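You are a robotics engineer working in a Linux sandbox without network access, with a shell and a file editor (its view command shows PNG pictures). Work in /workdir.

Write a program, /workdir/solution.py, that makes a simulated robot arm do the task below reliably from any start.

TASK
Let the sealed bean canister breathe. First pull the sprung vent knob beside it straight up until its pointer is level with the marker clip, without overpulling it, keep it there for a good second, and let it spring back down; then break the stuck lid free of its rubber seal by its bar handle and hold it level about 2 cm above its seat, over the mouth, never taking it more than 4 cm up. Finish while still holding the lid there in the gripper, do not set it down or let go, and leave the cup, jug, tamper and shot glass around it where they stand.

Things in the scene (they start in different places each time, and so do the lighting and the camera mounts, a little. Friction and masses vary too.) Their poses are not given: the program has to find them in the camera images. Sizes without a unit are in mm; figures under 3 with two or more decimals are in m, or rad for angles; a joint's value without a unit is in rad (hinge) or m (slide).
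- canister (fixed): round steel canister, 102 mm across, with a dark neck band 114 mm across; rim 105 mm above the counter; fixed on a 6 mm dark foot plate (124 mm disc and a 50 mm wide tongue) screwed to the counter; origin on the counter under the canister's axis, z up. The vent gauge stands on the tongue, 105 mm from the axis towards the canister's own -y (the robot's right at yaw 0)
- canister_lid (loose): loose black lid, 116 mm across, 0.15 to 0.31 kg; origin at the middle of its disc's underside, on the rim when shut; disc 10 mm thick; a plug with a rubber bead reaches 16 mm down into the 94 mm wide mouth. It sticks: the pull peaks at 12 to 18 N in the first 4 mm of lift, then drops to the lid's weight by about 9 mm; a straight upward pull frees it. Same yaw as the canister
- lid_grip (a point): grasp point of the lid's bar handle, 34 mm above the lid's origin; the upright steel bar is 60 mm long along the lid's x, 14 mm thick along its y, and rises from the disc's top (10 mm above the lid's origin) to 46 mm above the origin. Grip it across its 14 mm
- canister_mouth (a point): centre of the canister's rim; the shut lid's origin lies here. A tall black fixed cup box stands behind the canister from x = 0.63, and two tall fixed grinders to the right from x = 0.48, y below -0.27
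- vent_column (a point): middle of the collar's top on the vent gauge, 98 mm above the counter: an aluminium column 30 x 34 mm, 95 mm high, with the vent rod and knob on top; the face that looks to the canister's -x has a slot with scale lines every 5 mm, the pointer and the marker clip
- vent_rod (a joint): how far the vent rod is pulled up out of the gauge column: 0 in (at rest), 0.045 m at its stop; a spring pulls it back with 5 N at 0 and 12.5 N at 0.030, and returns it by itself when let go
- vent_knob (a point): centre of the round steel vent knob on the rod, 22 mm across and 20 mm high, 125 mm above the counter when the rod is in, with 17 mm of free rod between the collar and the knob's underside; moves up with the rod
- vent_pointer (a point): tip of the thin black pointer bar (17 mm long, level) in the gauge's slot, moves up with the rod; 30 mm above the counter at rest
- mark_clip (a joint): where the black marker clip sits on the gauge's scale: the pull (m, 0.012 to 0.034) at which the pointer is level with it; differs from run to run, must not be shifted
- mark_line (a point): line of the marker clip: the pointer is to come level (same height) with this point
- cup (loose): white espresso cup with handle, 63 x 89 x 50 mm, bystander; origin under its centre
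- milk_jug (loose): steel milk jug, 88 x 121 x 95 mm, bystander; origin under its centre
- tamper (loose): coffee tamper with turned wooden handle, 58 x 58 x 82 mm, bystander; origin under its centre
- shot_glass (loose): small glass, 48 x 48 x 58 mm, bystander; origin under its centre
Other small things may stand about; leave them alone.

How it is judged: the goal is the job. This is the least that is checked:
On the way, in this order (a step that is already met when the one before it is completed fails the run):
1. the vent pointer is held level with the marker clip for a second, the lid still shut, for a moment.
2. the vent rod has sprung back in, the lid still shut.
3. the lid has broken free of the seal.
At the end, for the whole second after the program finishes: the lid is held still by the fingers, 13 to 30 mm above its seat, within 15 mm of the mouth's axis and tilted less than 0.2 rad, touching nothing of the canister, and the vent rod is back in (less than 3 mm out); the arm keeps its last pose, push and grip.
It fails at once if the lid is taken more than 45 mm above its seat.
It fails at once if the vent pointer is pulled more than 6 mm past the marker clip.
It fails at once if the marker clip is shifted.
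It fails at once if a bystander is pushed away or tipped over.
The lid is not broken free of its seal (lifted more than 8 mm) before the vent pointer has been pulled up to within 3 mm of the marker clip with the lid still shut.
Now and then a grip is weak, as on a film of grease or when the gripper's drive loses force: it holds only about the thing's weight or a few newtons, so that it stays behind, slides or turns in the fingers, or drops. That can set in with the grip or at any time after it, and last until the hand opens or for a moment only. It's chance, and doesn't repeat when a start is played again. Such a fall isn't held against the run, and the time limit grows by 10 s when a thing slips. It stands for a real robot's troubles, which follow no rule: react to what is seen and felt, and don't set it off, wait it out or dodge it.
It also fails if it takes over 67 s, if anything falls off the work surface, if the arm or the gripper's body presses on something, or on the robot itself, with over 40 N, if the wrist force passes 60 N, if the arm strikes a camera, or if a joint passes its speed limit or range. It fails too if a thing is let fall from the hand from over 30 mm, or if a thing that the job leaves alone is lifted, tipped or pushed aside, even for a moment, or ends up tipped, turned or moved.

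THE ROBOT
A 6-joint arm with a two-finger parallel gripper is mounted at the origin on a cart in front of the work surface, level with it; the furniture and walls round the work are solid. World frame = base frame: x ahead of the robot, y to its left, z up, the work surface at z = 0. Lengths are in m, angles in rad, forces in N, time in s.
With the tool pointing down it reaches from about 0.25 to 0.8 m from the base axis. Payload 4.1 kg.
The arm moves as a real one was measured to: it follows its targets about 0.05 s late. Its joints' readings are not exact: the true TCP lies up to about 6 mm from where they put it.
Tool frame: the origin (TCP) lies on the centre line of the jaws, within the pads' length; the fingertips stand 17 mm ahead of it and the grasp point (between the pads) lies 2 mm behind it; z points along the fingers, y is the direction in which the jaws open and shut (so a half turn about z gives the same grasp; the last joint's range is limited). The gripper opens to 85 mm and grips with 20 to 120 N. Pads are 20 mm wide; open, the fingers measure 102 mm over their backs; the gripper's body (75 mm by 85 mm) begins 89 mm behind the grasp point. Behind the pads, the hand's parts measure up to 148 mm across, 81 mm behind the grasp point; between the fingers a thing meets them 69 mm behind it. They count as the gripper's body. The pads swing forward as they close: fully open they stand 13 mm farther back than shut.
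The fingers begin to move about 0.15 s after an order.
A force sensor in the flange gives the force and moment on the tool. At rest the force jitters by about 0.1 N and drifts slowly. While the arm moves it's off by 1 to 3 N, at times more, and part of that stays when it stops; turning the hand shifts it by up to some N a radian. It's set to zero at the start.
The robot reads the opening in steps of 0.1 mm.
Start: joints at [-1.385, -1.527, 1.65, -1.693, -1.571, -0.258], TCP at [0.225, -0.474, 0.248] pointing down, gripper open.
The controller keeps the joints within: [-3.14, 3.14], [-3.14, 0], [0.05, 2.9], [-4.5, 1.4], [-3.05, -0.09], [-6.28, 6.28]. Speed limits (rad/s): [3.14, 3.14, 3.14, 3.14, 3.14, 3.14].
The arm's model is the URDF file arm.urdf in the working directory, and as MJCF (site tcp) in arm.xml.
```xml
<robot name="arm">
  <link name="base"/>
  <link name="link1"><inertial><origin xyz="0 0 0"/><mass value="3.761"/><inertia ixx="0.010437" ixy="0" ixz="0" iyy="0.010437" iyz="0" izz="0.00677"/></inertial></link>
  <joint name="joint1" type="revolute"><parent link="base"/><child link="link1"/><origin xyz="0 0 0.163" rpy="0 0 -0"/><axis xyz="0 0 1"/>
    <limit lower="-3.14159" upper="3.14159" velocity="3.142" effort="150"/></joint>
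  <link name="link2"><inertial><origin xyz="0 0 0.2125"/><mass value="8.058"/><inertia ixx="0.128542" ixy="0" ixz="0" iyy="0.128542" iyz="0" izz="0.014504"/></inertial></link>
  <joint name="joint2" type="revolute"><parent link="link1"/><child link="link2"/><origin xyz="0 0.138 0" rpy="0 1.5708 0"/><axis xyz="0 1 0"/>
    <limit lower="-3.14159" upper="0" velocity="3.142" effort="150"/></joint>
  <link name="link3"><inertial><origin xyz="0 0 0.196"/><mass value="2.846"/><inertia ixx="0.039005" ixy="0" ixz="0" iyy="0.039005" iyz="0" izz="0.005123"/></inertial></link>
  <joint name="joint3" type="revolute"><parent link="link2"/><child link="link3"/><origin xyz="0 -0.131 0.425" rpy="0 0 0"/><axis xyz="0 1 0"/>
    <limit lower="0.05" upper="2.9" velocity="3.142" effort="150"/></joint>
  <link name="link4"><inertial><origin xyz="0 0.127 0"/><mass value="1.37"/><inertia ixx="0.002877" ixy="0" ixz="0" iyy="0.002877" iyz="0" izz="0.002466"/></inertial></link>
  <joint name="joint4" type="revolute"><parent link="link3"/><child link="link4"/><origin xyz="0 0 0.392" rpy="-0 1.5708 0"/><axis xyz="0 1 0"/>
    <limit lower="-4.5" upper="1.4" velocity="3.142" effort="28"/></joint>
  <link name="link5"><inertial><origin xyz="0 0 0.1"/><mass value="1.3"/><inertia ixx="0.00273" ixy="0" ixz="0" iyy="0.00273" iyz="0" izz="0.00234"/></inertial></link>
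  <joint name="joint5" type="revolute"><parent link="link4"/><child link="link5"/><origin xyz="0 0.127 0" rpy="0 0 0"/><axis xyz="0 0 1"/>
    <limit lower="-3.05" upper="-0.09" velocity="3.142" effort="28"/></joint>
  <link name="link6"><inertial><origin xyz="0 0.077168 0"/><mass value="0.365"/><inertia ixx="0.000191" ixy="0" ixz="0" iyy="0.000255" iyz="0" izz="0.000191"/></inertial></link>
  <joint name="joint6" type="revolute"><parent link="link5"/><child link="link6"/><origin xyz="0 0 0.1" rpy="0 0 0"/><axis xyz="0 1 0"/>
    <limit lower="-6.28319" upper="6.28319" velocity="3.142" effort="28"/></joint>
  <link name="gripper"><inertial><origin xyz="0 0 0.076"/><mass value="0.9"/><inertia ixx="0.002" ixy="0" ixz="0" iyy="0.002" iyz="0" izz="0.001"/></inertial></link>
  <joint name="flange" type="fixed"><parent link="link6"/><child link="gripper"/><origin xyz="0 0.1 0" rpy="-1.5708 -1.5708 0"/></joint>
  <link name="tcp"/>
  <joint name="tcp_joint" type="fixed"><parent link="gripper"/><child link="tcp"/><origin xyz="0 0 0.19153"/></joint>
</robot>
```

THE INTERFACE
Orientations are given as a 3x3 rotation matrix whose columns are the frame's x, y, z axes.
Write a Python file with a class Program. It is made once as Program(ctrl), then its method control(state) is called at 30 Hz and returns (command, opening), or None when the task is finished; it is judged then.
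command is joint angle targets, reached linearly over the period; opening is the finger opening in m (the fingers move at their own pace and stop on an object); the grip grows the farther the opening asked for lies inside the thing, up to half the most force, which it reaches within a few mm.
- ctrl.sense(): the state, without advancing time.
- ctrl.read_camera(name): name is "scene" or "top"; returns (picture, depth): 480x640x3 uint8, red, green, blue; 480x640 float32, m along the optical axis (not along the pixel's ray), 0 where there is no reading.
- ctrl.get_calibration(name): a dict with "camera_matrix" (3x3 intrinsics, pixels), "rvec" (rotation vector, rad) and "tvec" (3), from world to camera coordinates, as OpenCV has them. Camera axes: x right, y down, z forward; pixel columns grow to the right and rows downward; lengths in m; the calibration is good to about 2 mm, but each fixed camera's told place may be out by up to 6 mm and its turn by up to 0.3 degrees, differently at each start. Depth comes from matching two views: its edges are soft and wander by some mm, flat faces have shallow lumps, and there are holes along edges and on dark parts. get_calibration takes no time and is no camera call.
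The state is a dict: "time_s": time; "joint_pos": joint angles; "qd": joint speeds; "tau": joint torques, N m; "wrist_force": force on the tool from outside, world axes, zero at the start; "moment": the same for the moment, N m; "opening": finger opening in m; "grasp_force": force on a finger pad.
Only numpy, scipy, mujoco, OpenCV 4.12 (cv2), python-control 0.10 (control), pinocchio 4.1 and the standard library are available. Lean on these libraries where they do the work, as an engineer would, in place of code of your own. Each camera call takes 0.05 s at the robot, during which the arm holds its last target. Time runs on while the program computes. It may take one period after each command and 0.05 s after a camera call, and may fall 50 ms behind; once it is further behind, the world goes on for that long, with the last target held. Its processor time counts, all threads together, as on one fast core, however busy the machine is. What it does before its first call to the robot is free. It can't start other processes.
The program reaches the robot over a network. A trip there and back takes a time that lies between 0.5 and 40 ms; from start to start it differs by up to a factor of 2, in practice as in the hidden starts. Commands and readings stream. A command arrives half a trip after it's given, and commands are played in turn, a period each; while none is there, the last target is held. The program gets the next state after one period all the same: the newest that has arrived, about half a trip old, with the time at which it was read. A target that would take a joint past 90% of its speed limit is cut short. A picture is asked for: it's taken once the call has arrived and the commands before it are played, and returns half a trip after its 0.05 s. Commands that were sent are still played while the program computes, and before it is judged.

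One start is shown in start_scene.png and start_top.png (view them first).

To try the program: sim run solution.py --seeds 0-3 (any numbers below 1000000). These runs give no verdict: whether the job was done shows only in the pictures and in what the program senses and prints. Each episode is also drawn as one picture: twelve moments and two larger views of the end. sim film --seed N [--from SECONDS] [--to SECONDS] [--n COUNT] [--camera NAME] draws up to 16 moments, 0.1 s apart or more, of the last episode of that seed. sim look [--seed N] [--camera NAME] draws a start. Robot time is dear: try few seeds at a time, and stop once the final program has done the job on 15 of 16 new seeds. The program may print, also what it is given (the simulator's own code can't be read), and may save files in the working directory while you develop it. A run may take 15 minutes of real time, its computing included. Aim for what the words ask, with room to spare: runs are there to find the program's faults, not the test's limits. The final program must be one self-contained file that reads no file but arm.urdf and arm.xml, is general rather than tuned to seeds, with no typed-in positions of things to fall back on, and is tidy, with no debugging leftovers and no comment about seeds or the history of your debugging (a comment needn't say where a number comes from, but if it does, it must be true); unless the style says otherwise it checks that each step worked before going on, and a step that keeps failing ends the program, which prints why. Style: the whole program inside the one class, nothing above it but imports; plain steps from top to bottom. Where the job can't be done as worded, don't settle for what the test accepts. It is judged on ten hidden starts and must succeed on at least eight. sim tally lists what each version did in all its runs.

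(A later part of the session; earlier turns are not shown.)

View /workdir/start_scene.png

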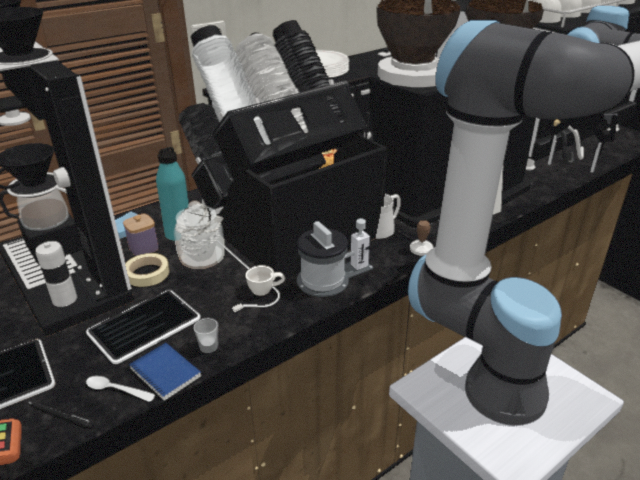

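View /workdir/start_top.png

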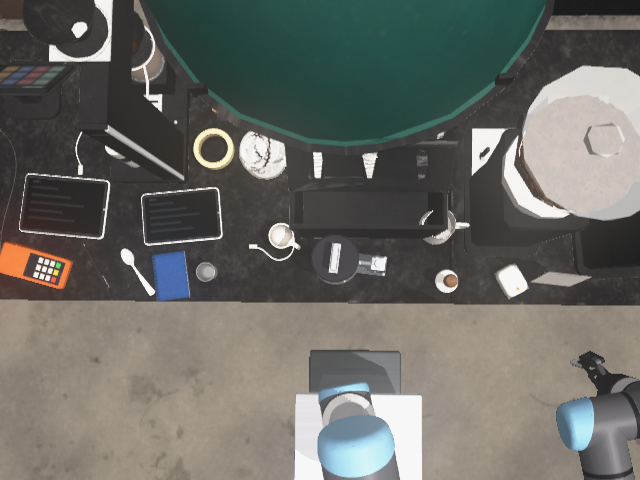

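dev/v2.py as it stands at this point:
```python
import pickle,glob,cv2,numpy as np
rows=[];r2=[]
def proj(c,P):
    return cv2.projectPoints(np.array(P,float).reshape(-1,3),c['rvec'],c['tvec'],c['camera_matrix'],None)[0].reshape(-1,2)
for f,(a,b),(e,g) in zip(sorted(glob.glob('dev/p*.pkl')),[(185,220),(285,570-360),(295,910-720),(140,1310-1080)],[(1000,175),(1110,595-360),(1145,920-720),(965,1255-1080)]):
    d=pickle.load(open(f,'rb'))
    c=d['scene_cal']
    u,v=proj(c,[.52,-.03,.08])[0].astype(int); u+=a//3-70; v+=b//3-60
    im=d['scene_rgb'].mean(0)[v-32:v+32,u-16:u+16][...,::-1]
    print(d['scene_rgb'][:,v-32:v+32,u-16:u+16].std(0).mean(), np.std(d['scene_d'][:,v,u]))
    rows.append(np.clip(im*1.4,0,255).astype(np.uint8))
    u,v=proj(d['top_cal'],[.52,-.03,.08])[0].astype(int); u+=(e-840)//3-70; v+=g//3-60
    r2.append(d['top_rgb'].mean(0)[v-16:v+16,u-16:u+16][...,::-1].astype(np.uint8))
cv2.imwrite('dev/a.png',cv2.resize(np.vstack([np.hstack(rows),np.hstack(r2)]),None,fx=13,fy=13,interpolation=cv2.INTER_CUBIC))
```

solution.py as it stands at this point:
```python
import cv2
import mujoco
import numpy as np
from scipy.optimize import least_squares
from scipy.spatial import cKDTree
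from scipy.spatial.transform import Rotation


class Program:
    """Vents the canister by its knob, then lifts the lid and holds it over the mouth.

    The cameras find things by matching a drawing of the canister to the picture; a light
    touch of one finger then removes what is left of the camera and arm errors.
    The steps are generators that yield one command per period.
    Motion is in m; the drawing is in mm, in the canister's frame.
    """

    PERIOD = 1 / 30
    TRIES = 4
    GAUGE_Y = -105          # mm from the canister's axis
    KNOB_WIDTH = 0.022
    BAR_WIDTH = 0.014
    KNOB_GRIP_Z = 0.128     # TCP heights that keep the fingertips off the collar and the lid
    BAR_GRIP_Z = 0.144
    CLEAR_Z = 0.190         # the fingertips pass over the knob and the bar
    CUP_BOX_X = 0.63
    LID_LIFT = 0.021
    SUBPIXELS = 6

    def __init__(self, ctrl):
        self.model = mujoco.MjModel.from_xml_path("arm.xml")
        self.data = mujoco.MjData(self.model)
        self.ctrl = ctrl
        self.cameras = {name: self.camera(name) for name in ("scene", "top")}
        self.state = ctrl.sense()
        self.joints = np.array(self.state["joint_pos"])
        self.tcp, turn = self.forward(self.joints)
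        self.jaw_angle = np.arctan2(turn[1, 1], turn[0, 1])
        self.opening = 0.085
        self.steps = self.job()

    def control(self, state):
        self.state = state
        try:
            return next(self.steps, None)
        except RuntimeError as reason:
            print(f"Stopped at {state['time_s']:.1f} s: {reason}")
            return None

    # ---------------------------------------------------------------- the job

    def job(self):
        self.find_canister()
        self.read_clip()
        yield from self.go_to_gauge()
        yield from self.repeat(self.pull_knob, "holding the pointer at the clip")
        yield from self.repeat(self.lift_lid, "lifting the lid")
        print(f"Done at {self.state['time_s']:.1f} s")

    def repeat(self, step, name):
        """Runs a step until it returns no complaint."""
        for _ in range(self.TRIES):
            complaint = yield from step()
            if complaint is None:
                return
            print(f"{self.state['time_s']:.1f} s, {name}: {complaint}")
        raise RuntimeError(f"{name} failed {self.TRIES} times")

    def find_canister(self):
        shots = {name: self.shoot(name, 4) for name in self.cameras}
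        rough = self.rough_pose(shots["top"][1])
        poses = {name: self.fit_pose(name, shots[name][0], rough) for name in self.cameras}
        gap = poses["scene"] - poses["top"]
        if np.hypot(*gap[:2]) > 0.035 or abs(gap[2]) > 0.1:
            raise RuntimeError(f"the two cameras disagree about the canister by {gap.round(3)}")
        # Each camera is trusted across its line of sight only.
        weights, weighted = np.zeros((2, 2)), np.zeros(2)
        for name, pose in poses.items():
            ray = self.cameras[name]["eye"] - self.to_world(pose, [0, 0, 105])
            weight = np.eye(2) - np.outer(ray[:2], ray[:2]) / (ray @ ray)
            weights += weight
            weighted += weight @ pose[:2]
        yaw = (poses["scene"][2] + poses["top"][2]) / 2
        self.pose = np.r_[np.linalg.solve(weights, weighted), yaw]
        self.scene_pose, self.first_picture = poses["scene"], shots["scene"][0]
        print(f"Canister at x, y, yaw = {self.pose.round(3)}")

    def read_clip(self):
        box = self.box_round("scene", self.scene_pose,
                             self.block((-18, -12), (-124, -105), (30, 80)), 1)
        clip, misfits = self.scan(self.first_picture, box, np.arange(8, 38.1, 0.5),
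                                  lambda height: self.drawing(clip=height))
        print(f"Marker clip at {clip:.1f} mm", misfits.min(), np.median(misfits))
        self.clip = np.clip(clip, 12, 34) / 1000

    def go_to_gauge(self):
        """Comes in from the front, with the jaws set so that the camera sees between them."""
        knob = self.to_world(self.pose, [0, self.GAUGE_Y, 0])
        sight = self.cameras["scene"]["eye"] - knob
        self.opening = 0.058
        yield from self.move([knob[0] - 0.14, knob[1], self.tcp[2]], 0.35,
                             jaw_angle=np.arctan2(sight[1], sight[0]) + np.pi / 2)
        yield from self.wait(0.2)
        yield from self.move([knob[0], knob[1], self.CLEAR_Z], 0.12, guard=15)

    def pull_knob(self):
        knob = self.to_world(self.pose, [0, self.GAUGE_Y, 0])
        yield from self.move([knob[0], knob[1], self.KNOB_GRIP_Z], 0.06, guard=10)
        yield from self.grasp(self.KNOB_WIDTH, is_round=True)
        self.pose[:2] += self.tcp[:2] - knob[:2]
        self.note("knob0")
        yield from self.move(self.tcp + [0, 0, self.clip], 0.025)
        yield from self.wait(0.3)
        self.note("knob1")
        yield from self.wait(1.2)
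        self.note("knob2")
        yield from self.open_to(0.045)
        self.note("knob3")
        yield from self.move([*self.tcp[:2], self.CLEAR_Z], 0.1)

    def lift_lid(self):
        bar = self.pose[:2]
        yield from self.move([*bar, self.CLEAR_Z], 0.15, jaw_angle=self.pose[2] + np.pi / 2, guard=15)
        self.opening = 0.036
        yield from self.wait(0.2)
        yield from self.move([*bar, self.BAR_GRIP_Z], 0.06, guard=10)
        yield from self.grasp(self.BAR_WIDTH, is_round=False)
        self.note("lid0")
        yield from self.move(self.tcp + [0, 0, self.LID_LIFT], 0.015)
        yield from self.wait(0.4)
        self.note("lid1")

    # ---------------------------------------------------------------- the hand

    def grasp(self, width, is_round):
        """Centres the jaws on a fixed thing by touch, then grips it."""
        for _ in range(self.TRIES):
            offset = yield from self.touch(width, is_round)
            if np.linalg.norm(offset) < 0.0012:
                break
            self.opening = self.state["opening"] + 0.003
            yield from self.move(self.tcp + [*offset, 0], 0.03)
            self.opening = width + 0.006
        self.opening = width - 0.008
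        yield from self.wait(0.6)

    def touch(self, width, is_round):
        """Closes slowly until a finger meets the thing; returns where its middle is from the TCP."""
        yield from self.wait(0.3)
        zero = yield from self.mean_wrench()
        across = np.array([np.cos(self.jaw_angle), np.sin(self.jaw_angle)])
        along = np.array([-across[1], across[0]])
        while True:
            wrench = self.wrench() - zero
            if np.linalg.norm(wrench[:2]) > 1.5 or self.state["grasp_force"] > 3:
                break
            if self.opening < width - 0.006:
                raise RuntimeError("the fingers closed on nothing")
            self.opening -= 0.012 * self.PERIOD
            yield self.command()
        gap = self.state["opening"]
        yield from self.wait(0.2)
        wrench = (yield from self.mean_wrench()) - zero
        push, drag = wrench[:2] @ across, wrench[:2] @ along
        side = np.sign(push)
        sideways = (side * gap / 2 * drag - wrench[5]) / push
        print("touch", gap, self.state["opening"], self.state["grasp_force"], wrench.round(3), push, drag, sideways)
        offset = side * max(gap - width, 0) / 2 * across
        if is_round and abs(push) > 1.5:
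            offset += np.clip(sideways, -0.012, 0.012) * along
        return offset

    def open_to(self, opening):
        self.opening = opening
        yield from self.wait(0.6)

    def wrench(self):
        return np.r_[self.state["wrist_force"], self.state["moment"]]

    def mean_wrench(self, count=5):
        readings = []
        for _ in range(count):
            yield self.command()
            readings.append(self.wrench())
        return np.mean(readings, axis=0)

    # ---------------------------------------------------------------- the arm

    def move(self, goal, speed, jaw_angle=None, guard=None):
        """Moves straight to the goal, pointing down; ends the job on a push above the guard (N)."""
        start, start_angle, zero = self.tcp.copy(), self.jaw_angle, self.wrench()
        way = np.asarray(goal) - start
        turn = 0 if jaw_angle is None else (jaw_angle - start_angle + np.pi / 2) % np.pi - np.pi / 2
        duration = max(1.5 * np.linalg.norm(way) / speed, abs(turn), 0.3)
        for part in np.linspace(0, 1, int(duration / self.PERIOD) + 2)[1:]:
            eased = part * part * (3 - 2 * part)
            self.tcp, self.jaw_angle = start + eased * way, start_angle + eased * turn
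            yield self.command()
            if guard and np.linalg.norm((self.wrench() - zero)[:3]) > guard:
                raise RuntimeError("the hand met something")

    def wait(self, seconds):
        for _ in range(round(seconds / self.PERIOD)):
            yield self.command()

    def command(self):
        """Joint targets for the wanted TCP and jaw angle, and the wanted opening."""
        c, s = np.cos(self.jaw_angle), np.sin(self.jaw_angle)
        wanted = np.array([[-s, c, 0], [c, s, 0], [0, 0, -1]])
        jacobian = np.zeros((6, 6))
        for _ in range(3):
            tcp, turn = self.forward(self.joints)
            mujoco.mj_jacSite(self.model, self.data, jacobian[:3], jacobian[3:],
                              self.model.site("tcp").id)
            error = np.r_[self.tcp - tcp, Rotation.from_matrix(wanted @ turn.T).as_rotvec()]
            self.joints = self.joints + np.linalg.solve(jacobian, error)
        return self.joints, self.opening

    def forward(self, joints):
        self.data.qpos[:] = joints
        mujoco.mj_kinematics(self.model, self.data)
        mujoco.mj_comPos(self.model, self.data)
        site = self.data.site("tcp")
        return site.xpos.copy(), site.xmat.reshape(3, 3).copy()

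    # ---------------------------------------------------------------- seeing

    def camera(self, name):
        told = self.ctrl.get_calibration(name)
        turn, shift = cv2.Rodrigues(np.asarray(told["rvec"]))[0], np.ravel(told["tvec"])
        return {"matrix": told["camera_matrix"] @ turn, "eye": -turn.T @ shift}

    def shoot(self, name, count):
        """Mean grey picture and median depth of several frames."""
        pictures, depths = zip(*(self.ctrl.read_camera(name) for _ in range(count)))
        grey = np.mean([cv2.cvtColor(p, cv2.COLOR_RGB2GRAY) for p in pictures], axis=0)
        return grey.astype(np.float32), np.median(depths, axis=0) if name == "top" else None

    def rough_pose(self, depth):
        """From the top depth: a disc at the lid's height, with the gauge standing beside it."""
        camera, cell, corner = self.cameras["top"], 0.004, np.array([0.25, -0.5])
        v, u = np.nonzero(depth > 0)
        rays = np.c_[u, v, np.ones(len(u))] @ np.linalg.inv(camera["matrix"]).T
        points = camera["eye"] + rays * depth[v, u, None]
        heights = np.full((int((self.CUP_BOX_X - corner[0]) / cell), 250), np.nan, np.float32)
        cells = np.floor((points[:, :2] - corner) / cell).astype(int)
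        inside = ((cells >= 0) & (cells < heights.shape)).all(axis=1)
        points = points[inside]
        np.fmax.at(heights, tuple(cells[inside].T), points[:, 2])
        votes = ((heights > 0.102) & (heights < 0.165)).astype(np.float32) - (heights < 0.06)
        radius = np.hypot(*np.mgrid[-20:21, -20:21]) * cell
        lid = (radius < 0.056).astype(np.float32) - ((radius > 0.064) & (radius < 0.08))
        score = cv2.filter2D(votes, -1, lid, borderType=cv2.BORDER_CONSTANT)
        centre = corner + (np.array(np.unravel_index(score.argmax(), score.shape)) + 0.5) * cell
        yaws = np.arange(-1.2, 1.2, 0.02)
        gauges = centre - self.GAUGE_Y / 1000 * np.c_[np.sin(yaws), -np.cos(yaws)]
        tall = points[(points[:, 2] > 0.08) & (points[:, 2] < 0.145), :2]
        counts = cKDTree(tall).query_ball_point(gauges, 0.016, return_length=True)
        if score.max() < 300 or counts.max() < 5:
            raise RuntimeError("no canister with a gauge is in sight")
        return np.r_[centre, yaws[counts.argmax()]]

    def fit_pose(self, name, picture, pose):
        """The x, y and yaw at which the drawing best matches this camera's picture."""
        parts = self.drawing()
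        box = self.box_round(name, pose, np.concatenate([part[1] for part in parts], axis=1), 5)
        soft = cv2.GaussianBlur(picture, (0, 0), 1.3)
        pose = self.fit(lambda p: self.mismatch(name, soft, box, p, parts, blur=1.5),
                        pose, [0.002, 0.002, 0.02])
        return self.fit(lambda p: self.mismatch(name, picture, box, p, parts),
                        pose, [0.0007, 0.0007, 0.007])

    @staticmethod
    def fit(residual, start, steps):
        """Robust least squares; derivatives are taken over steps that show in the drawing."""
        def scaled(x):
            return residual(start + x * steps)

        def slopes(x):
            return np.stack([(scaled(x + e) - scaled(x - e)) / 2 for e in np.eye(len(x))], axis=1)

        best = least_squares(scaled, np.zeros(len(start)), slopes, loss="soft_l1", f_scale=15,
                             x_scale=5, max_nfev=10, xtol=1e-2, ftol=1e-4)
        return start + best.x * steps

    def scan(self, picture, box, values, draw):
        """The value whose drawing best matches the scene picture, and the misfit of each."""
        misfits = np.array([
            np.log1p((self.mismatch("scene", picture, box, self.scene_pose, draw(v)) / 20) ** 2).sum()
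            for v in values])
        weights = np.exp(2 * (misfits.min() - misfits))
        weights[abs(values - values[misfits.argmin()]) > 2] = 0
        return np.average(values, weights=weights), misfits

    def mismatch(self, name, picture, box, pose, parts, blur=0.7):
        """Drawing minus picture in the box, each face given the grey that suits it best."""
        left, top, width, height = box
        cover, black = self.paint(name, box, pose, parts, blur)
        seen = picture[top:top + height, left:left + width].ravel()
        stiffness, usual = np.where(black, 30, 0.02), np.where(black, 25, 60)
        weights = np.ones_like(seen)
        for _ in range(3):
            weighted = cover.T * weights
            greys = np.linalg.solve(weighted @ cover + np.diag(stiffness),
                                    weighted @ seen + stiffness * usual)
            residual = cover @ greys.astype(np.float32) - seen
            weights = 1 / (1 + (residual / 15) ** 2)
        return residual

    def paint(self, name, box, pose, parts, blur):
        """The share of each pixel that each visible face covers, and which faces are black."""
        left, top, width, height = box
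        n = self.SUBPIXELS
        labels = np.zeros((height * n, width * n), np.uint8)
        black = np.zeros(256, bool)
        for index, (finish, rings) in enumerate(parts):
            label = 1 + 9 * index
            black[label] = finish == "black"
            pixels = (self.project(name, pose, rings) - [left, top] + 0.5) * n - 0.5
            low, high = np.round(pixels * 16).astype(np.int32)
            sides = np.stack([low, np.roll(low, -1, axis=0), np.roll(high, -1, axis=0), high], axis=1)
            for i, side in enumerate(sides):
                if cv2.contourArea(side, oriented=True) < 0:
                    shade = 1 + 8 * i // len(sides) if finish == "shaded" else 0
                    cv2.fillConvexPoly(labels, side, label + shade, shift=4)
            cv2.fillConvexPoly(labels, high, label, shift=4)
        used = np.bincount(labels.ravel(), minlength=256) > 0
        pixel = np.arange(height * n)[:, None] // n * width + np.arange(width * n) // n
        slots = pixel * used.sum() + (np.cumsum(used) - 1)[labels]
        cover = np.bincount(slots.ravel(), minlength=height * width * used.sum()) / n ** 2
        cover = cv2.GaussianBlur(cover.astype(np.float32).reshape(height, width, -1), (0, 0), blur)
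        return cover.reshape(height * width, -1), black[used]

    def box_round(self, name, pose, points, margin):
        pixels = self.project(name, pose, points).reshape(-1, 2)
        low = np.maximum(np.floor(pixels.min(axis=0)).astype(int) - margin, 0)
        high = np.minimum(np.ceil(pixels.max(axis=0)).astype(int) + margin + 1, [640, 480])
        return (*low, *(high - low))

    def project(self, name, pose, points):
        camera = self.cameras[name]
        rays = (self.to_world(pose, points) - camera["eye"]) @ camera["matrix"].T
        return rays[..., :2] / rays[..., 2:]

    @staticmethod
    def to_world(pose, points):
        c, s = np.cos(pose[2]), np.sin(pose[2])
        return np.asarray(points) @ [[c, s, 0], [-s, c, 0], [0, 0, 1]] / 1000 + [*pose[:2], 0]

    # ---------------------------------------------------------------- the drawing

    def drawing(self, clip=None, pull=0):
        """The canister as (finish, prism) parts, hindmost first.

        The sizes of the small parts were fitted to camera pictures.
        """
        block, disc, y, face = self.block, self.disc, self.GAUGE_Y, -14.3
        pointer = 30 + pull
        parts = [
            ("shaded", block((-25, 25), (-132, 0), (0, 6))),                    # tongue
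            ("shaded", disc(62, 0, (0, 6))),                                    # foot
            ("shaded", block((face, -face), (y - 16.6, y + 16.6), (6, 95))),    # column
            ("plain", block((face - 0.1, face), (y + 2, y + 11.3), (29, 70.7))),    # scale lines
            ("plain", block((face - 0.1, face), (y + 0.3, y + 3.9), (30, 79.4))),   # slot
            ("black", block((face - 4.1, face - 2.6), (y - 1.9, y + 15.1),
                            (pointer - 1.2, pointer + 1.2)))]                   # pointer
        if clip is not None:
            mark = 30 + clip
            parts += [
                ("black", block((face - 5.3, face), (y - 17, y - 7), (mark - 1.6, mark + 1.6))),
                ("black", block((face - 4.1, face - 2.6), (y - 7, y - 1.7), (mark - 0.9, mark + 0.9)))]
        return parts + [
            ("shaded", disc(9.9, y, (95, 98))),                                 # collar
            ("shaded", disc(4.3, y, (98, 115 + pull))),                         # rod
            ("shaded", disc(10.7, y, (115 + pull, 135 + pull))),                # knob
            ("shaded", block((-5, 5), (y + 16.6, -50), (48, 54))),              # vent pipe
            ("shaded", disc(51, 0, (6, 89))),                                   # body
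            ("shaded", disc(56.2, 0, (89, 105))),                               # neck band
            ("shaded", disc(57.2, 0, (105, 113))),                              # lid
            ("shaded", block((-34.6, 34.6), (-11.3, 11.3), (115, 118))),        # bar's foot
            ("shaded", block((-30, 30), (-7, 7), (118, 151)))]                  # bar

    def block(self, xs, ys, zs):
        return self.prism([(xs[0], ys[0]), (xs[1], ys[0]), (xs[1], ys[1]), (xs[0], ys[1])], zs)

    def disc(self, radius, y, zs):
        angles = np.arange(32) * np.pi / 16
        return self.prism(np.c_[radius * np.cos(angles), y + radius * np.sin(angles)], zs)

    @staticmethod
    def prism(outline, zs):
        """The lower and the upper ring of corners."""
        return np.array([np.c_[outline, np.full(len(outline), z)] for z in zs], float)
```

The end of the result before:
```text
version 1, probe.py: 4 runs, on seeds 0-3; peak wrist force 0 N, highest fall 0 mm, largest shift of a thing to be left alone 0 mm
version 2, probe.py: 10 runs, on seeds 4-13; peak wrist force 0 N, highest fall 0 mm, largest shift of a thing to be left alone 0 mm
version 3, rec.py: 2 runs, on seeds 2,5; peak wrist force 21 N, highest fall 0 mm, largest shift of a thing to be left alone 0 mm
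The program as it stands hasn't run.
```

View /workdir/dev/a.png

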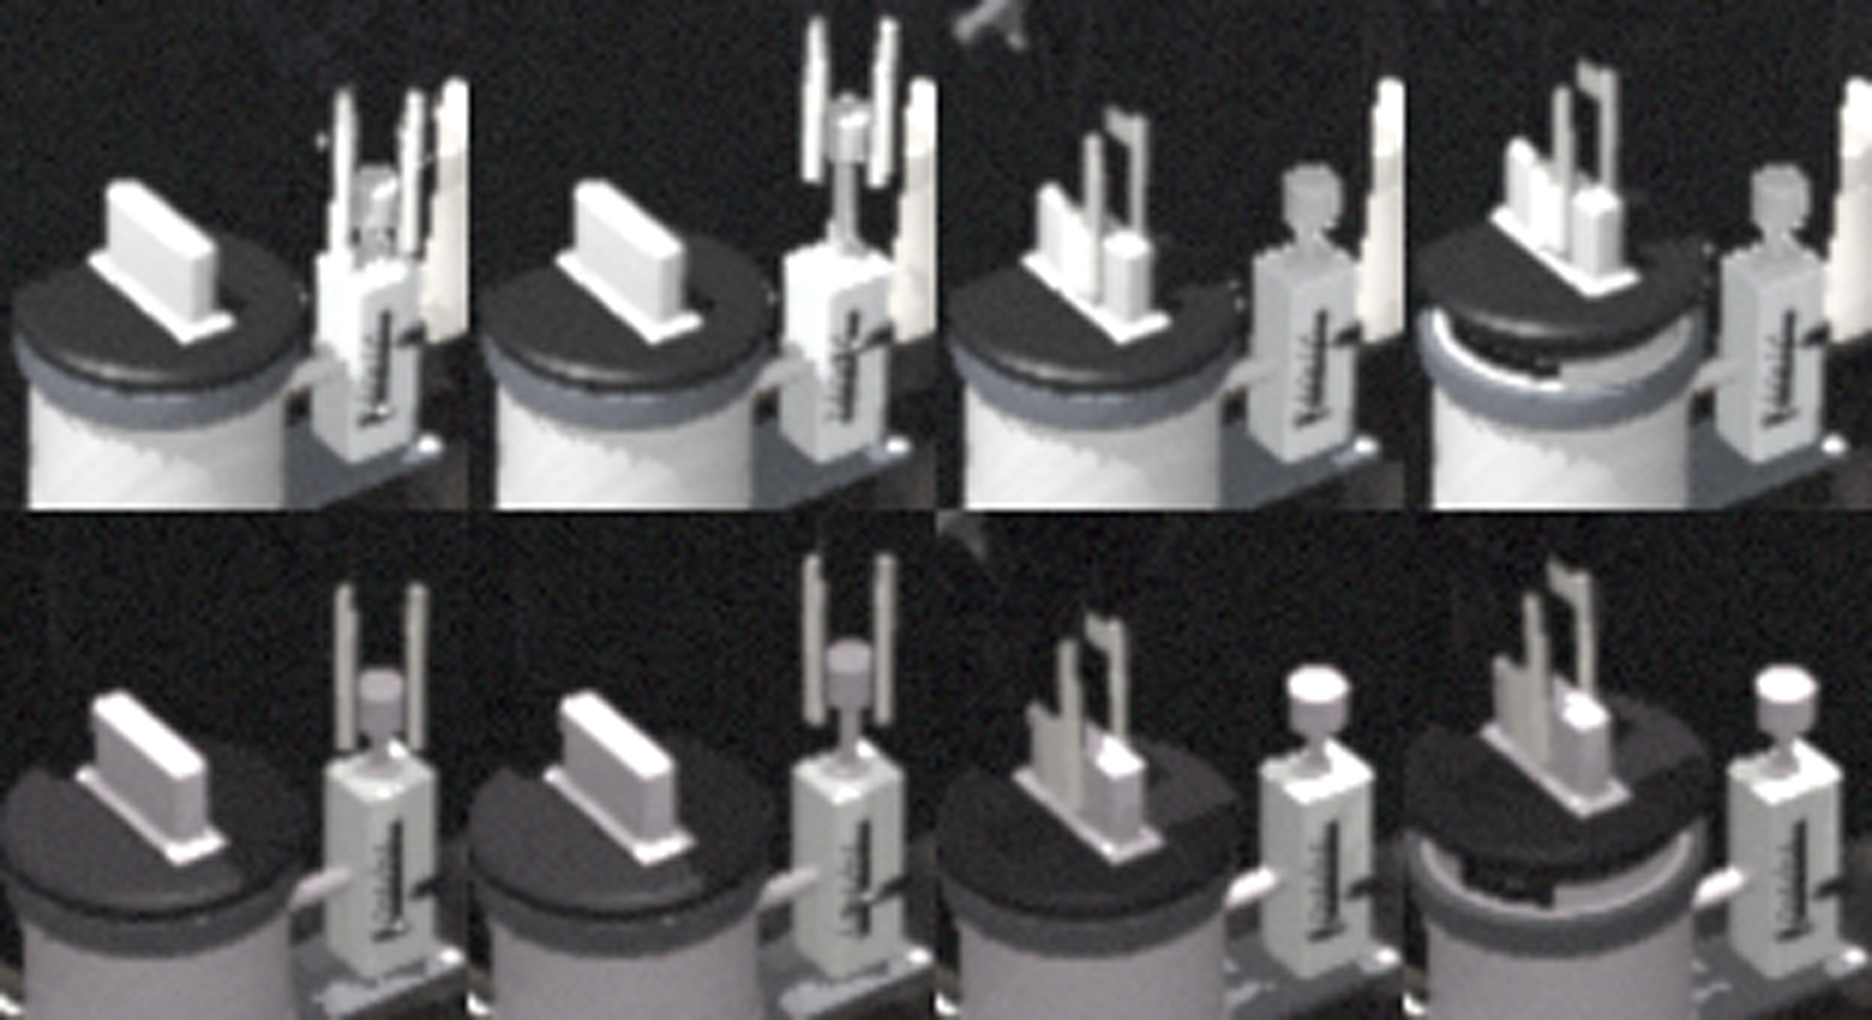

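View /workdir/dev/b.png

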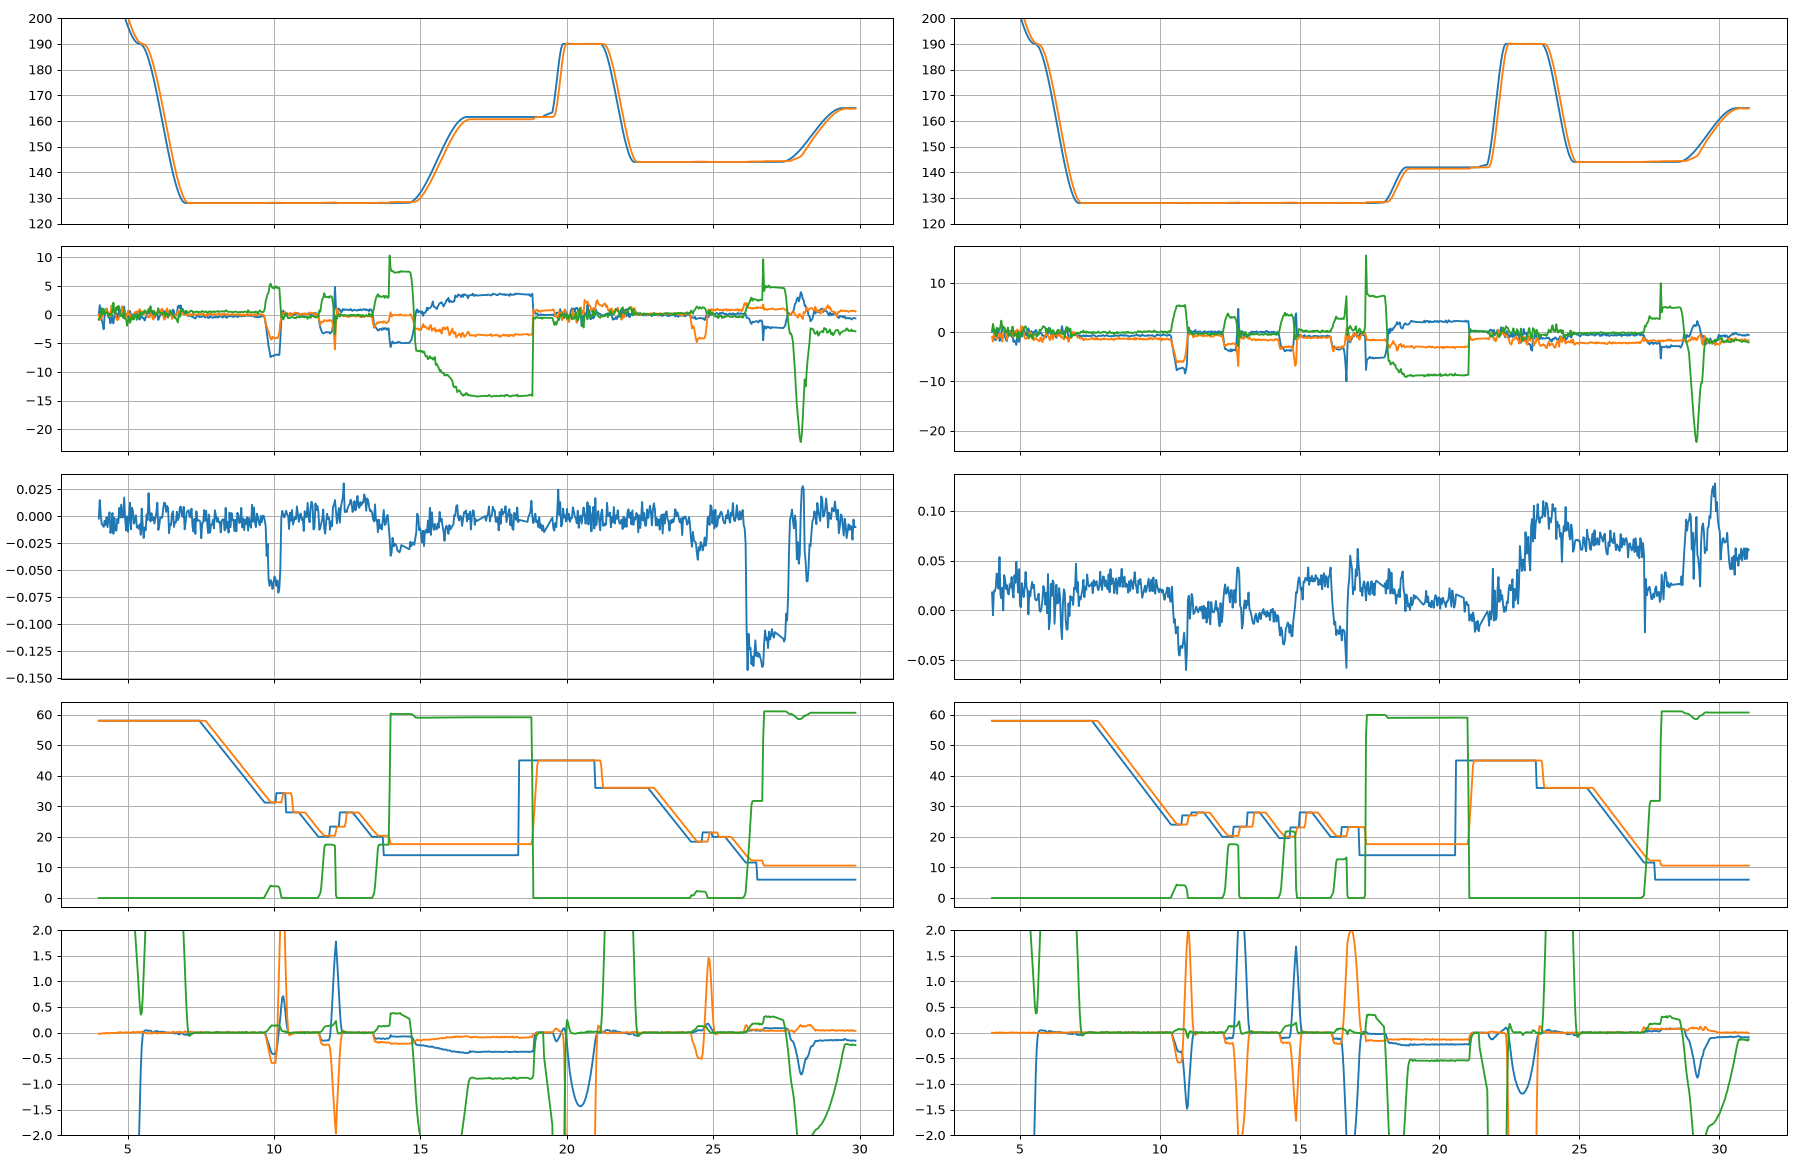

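```bash
cd /workdir; cat > dev/ed.py <<'E'
s=open('solution.py').read()
def sub(a,b,new):
    global s
    i=s.index(a); j=s.index(b,i) if b else len(s); s=s[:i]+new+s[j:]
sub("    def job(self):","    def repeat",'''    def job(self):
        self.find_canister()
        self.read_clip()
        yield from self.go_to_gauge()
        yield from self.repeat(self.feel_for_knob, "feeling for the knob")
        yield from self.repeat(self.pull_knob, "holding the pointer at the clip")
        yield from self.repeat(self.check_rod_is_in, "letting the rod spring back")
        yield from self.go_to_lid()
        yield from self.repeat(self.lift_lid, "lifting the lid")
        print(f"Done at {self.state['time_s']:.1f} s")

''')
s=s.replace('''        self.scene_pose, self.first_picture = poses["scene"], shots["scene"][0]
''','''        self.scene_pose, self.first_picture = poses["scene"], shots["scene"][0]
        self.knob = self.to_world(self.pose, [0, self.GAUGE_Y, 0])[:2]
        sight = self.cameras["scene"]["eye"][:2] - self.knob
        self.sight_angle = np.arctan2(sight[1], sight[0])
''')
sub("    def read_clip","    def wrench",'''    def read_clip(self):
        box = self.box_round("scene", self.scene_pose,
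                             self.block((-18, -12), (-124, -105), (30, 80)), 1)
        rest = self.canister_parts() + self.lid_parts()
        clip, contrast = self.scan(self.first_picture, box, np.arange(8, 38.1, 0.5),
                                   lambda height: self.gauge_parts(clip=height) + rest)
        if contrast < 2:
            raise RuntimeError("the marker clip cannot be made out")
        self.clip = np.clip(clip, 12, 34) / 1000
        print(f"Marker clip at {clip:.1f} mm (contrast {contrast:.0f})")

    def go_to_gauge(self):
        """Comes in from the front, clear of the grinders."""
        self.opening = self.SEARCH_OPENING
        yield from self.move([*(self.knob - [0.14, 0]), self.tcp[2]], 0.4, self.sight_angle)
        yield from self.wait(0.2)
        yield from self.move([*self.knob, self.CLEAR_Z], 0.15, guard=15)

    def feel_for_knob(self):
        """Touches the knob along the camera's line of sight, then across it.

        That leaves the jaws so that the camera sees the knob between them.
        """
        yield from self.move([*self.knob, self.KNOB_TOUCH_Z], 0.08, self.sight_angle, guard=10)
        felt_along = yield from self.centre_jaws(self.KNOB_WIDTH)
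        self.opening = self.SEARCH_OPENING
        yield from self.wait(0.4)
        yield from self.move(self.tcp, 0.05, self.sight_angle + np.pi / 2, guard=15)
        felt_across = yield from self.centre_jaws(self.KNOB_WIDTH)
        self.knob = self.tcp[:2].copy()
        if not (felt_along and felt_across):
            yield from self.open_to(self.SEARCH_OPENING)
            return "the fingers missed it"
        yield from self.wait(0.2)

    def pull_knob(self):
        yield from self.move([*self.knob, self.KNOB_GRIP_Z], 0.06, guard=10)
        complaint = yield from self.grip(self.KNOB_WIDTH)
        if complaint is None:
            yield from self.raise_by(self.clip + self.KNOB_GIVE, 0.025)
            complaint = yield from self.hold_pointer()
        yield from self.open_to(self.KNOB_WIDTH + 0.016)
        return complaint

    def hold_pointer(self):
        """Holds still while the pointer stays at the clip and the spring's pull stays the same."""
        load = yield from self.mean_force()
        for pause in (0, self.HOLD_TIME):
            yield from self.wait(pause)
            change = (yield from self.mean_force())[2] - load[2]
            pull = self.see_pull()
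            if abs(pull - self.clip) > 0.002 or change > 2:
                return f"the knob slipped: pull {pull * 1000:.1f} mm, load changed {change:.1f} N"
        print(f"Pointer held at {pull * 1000:.1f} mm", load)

    def check_rod_is_in(self):
        yield from self.move([*self.knob, self.CLEAR_Z], 0.12, guard=15)
        yield from self.wait(0.1)
        pull = self.see_pull()
        if pull > 0.0025:
            return f"the rod is still {pull * 1000:.1f} mm out"

    def go_to_lid(self):
        """The lid's axis is placed from the knob as it was felt."""
        self.bar = self.to_world([*self.knob, self.pose[2]], [0, -self.GAUGE_Y, 0])[:2]
        yield from self.move([*self.bar, self.CLEAR_Z], 0.15, self.pose[2] + np.pi / 2, guard=15)
        yield from self.wait(0.1)

    def lift_lid(self):
        rest, _ = self.see_lid()
        yield from self.move([*self.bar, self.BAR_GRIP_Z + rest], 0.06, guard=10)
        if not (yield from self.centre_jaws(self.BAR_WIDTH)):
            yield from self.open_to(self.SEARCH_OPENING)
            return "the fingers missed the bar"
        complaint = yield from self.grip(self.BAR_WIDTH)
        if complaint is None:
            rest, _ = self.see_lid()
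            yield from self.raise_by(self.LID_LIFT - rest, 0.015)
            complaint = yield from self.check_lid_is_held()
        if complaint is not None:
            yield from self.put_lid_back()
        return complaint

    def check_lid_is_held(self):
        """Two looks: the lid must be at its height, level and not sliding."""
        first, _ = self.see_lid()
        load = yield from self.mean_force()
        yield from self.wait(0.2)
        lift, tilt = self.see_lid()
        change = (yield from self.mean_force())[2] - load[2]
        seen = f"{lift * 1000:.1f} mm up, tilt {tilt:.2f} rad"
        if (abs(lift - self.LID_LIFT) > 0.004 or abs(tilt) > 0.12 or first - lift > 0.0015
                or change > 1 or not self.is_holding(self.BAR_WIDTH)):
            return f"the lid slipped: {seen}, load changed {change:.1f} N"
        print(f"Lid held {seen}", first, rest if 0 else "", change)

    def put_lid_back(self):
        """Lowers a lid that is still in the fingers until it rests, then lets go."""
        if self.is_holding(self.BAR_WIDTH):
            zero = yield from self.mean_force()
            while self.tcp[2] > self.BAR_GRIP_Z and self.state["wrist_force"][2] - zero[2] < 7:
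                self.tcp = self.tcp - [0, 0, 0.012 * self.PERIOD]
                yield self.command()
        yield from self.open_to(self.BAR_WIDTH + 0.024)

    # ---------------------------------------------------------------- the hand

    def centre_jaws(self, width):
        """Closes slowly until a finger meets the thing, then centres the jaws on it.

        Returns whether anything was felt.
        """
        yield from self.wait(0.2)
        zero = yield from self.mean_force()
        across = np.array([np.cos(self.jaw_angle), np.sin(self.jaw_angle), 0])
        while (abs((self.state["wrist_force"] - zero) @ across) < 1.5
               and self.state["grasp_force"] < 1.5):
            if self.opening < width - 0.008:
                return False
            self.opening -= 0.018 * self.PERIOD
            yield self.command()
        self.opening = self.state["opening"]
        play = max(self.opening - width, 0) / 2
        push = ((yield from self.mean_force()) - zero) @ across
        print("touch", round(play * 1e3, 1), round(push, 1))
        self.opening = max(self.opening, width + 0.006)
        yield from self.move(self.tcp + np.sign(push) * play * across, 0.04)
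        return True

    def grip(self, width):
        self.opening = width - 0.008
        yield from self.wait(0.6)
        if not self.is_holding(width):
            return "nothing is between the fingers"

    def is_holding(self, width):
        return self.state["opening"] > width - 0.0065

    def open_to(self, opening):
        self.opening = opening
        yield from self.wait(0.6)

''')
sub("    def wrench","    # ---------------------------------------------------------------- the arm",'''    def mean_force(self):
        readings = []
        for _ in range(5):
            yield self.command()
            readings.append(self.state["wrist_force"])
        return np.mean(readings, axis=0)

''')
s=s.replace("self.jaw_angle, self.wrench()",'self.jaw_angle, self.state["wrist_force"]').replace("np.linalg.norm((self.wrench() - zero)[:3])",'np.linalg.norm(self.state["wrist_force"] - zero)')
s=s.replace("abs(turn), 0.3)","0.7 * abs(turn), 0.3)")
s=s.replace('''    def wait(self''','''    def raise_by(self, height, speed):
        """Rises straight up, and makes up for the arm's sag under the load."""
        goal = self.forward(self.state["joint_pos"])[0][2] + height
        yield from self.move([*self.tcp[:2], goal], speed, guard=45)
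        yield from self.wait(0.25)
        sag = goal - self.forward(self.state["joint_pos"])[0][2]
        yield from self.move(self.tcp + [0, 0, np.clip(sag, 0, 0.0015)], speed)
        yield from self.wait(0.15)

    def wait(self''')
s=s.replace("        parts = self.drawing()\n","        parts = self.gauge_parts() + self.canister_parts() + self.lid_parts()\n")
s=s.replace('''    @staticmethod
    def fit(''','''    def see_pull(self):
        """How far the rod is out (m), from the pointer and the knob together."""
        picture, _ = self.shoot("scene", 3)
        box = self.box_round("scene", self.scene_pose,
                             self.block((-17, 8), (-113, -92), (25, 182)), 0)
        # Two screens blank out the finger pads on either side of the knob.
        turn = Rotation.from_euler("z", self.sight_angle - self.scene_pose[2]).as_matrix()
        screens = [("plain", self.block((0, 1), ys, (106, 230)) @ turn.T + [0, self.GAUGE_Y, 0])
                   for ys in ((-30, -7.5), (7.5, 30))]
        rest = screens + self.canister_parts() + self.lid_parts()
        pull, self.c = self.scan(picture, box, np.arange(-4, 42, 0.75),
                            lambda pull: self.gauge_parts(self.clip * 1000, pull) + rest)
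        return pull / 1000

    def see_lid(self):
        """The lid's height above its seat (m) and its tilt about the jaws' axis."""
        picture, _ = self.shoot("scene", 2)
        box = self.box_round("scene", self.scene_pose, self.disc(50, 0, (100, 160)), 0)
        rest, tips = self.gauge_parts() + self.canister_parts(), self.tcp[2] * 1000 - 17
        gap = self.state["opening"] * 500 + 1

        def draw(lift, tilt=0):
            disc, foot, bar = self.lid_parts(lift, tilt)
            far, near = (("shaded", self.block((-10, 10), ys, (tips, tips + 70)))
                         for ys in ((-gap - 6, -gap), (gap, gap + 6)))
            return rest + [disc, foot, far, bar, near]

        lift, self.c = self.scan(picture, box, np.arange(-3, 34, 1.5), draw)
        lift, tilt = self.fit(lambda x: self.mismatch("scene", picture, box, self.scene_pose, draw(*x)),
                              np.array([lift, 0]), [0.7, 0.02])
        return lift / 1000, tilt

    @staticmethod
    def fit(''')
s=s.replace("best matches the scene picture, and the misfit of each.","best matches the scene picture, and how clearly it wins.")
s=s.replace('''        weights[abs(values - values[misfits.argmin()]) > 2] = 0
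        return np.average(values, weights=weights), misfits
''','''        near = abs(values - values[misfits.argmin()]) <= 4
        return np.average(values[near], weights=weights[near]), misfits[~near].min() - misfits.min()
''')
sub("    def drawing(","        block, disc, y",'''    # Each part is (finish, prism), hindmost first. The sizes of the small parts were fitted
    # to camera pictures.

    def gauge_parts(self, clip=None, pull=0):
''')
sub('''            ("shaded", disc(10.7''',"    def block",'''            ("shaded", disc(10.7, y, (115 + pull, 135 + pull)))]                # knob

    def canister_parts(self):
        return [
            ("shaded", self.block((-5, 5), (self.GAUGE_Y + 16.6, -50), (48, 54))),  # vent pipe
            ("shaded", self.disc(51, 0, (6, 89))),                              # body
            ("shaded", self.disc(56.2, 0, (89, 104))),                          # neck band
            ("plain", self.disc(52, 0, (104, 105))),                            # rim
            ("shaded", self.disc(46, 0, (105, 110)))]                           # plug

    def lid_parts(self, lift=0, tilt=0):
        """The disc, the bar's foot and the bar; tilted about the grasp point."""
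        prisms = [self.disc(57.2, 0, (105, 113)),
                  self.block((-34.6, 34.6), (-11.3, 11.3), (115, 118)),
                  self.block((-30, 30), (-7, 7), (118, 151))]
        turn, pivot = Rotation.from_euler("y", tilt).as_matrix(), np.array([0, 0, 139])
        return [("shaded", (prism - pivot) @ turn.T + pivot + [0, 0, lift]) for prism in prisms]

''')
s=s.replace('''    KNOB_GRIP_Z = 0.128     # TCP heights that keep the fingertips off the collar and the lid
''','''    SEARCH_OPENING = 0.058
    KNOB_TOUCH_Z = 0.136    # TCP heights that keep the fingertips off the collar and the lid
    KNOB_GRIP_Z = 0.128
''').replace("    LID_LIFT = 0.021\n","    KNOB_GIVE = 0.0\n    HOLD_TIME = 1.2\n    LID_LIFT = 0.021\n")
open('solution.py','w').write(s)
E
python3 dev/ed.py
cat > dev/off.py <<'E'
import sys,pickle,time,glob,numpy as np; sys.path.insert(0,'/workdir')
from solution import Program
class C:
    def __init__(s,cal): s.cal=cal; s.q={}
    def get_calibration(s,n): return s.cal[n]
    def sense(s): return dict(joint_pos=np.array([-1.385,-1.527,1.65,-1.693,-1.571,-.258]),time_s=0,opening=.085)
    def read_camera(s,n): s.q[n]=s.q[n][1:]+s.q[n][:1]; return s.q[n][-1]
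def start(r):
    c=C(r['cal']); p=Program(c)
    for n in('scene','top'): c.q[n]=[(x[2],x[3]) for x in r['pics'][:8] if x[0]==n]
    p.find_canister(); p.read_clip(); return c,p
if __name__=='__main__':
  for f in sorted(glob.glob('dev/p*.pkl'),key=lambda f:int(f.split('/')[-1][1:].split('_')[0])):
    d=pickle.load(open(f,'rb')); c=C({n:d[n+'_cal'] for n in('scene','top')}); p=Program(c)
    for n in('scene','top'): c.q[n]=list(zip(d[n+'_rgb'],d[n+'_d']))
    p.find_canister(); p.read_clip(); p.tcp[2]=.19; p.state['opening']=.038; print('    ',np.round(p.see_pull()*1e3,1),round(p.c),np.round(np.array(p.see_lid())*[1e3,1],2),round(p.c))
  for f in ('dev/r_64801.pkl','dev/r_56017.pkl'):
    r=pickle.load(open(f,'rb')); c,p=start(r); L=np.array(r['log'])
    for n,i in r['notes']:
        c.q['scene']=[(x[2],None) for x in r['pics'][i:i+2]]; p.tcp=r['pics'][i][4]; l=L[np.searchsorted(L[:,0],r['pics'][i][1])]; p.state['opening']=l[14]; t=time.time()
        print(n,round(l[6]*1e3,2),np.round(p.see_pull()*1e3,2) if n[0]=='k' else np.round(np.array(p.see_lid())*[1e3,1],2),round(p.c),round(time.time()-t,2))
E
OMP_NUM_THREADS=1 OPENBLAS_NUM_THREADS=1 python3 dev/off.py
```

```text
Canister at x, y, yaw = [0.481 0.104 0.41 ]
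Marker clip at 29.6 mm (contrast 16)
     -1.0 60 [0.16 0.  ] 359
Canister at x, y, yaw = [0.461 0.031 0.154]
Marker clip at 28.6 mm (contrast 22)
     0.5 51 [ 0.02 -0.01] 362
Canister at x, y, yaw = [ 0.511  0.005 -0.09 ]
Marker clip at 33.5 mm (contrast 29)
     -0.2 64 [0.26 0.  ] 275
Canister at x, y, yaw = [0.496 0.142 0.299]
Marker clip at 31.0 mm (contrast 26)
     -1.0 73 [-0.  0.] 409
Canister at x, y, yaw = [ 0.508  0.141 -0.074]
Marker clip at 13.9 mm (contrast 30)
     0.5 67 [0.17 0.01] 318
Canister at x, y, yaw = [0.459 0.118 0.431]
Marker clip at 18.3 mm (contrast 12)
     0.2 44 [-0.37  0.  ] 474
Canister at x, y, yaw = [ 0.511  0.088 -0.219]
Marker clip at 32.1 mm (contrast 38)
     0.5 68 [-0.24  0.01] 295
Canister at x, y, yaw = [ 0.494  0.157 -0.116]
Marker clip at 30.3 mm (contrast 31)
     -0.3 72 [0.21 0.  ] 322
Canister at x, y, yaw = [0.47  0.134 0.302]
Marker clip at 24.8 mm (contrast 24)
     -0.2 74 [-0.04  0.  ] 351
Canister at x, y, yaw = [0.476 0.023 0.209]
Marker clip at 11.7 mm (contrast 21)
     -0.3 59 [0. 0.] 429
Canister at x, y, yaw = [ 0.479  0.118 -0.255]
Marker clip at 14.9 mm (contrast 55)
     -0.3 83 [-0.7   0.01] 299
Canister at x, y, yaw = [0.478 0.171 0.294]
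Marker clip at 14.9 mm (contrast 20)
     1.1 55 [-0.27 -0.01] 407
Canister at x, y, yaw = [0.476 0.028 0.406]
Marker clip at 31.5 mm (contrast 9)
     0.5 46 [-0.05 -0.  ] 447
Canister at x, y, yaw = [ 0.513  0.148 -0.093]
Marker clip at 33.0 mm (contrast 44)
     0.5 85 [-0.15  0.01] 360
Canister at x, y, yaw = [ 0.511  0.005 -0.09 ]
Marker clip at 33.4 mm (contrast 28)
knob0 128.38 -0.83 36 0.19
knob1 160.64 32.27 27 0.18
knob2 160.65 32.32 27 0.19
knob3 161.54 -0.97 60 0.18
lid0 144.32 [-0.03  0.01] 127 0.19
lid1 164.76 [19.5  0. ] 91 0.12
Canister at x, y, yaw = [ 0.508  0.141 -0.074]
Marker clip at 13.9 mm (contrast 30)
knob0 128.34 -0.14 39 0.16
knob1 141.35 13.25 39 0.17
knob2 141.36 13.25 36 0.16
knob3 141.9 0.42 43 0.17
lid0 144.3 [-0.16  0.01] 103 0.15
lid1 164.86 [2.021e+01 2.000e-02] 137 0.2
```

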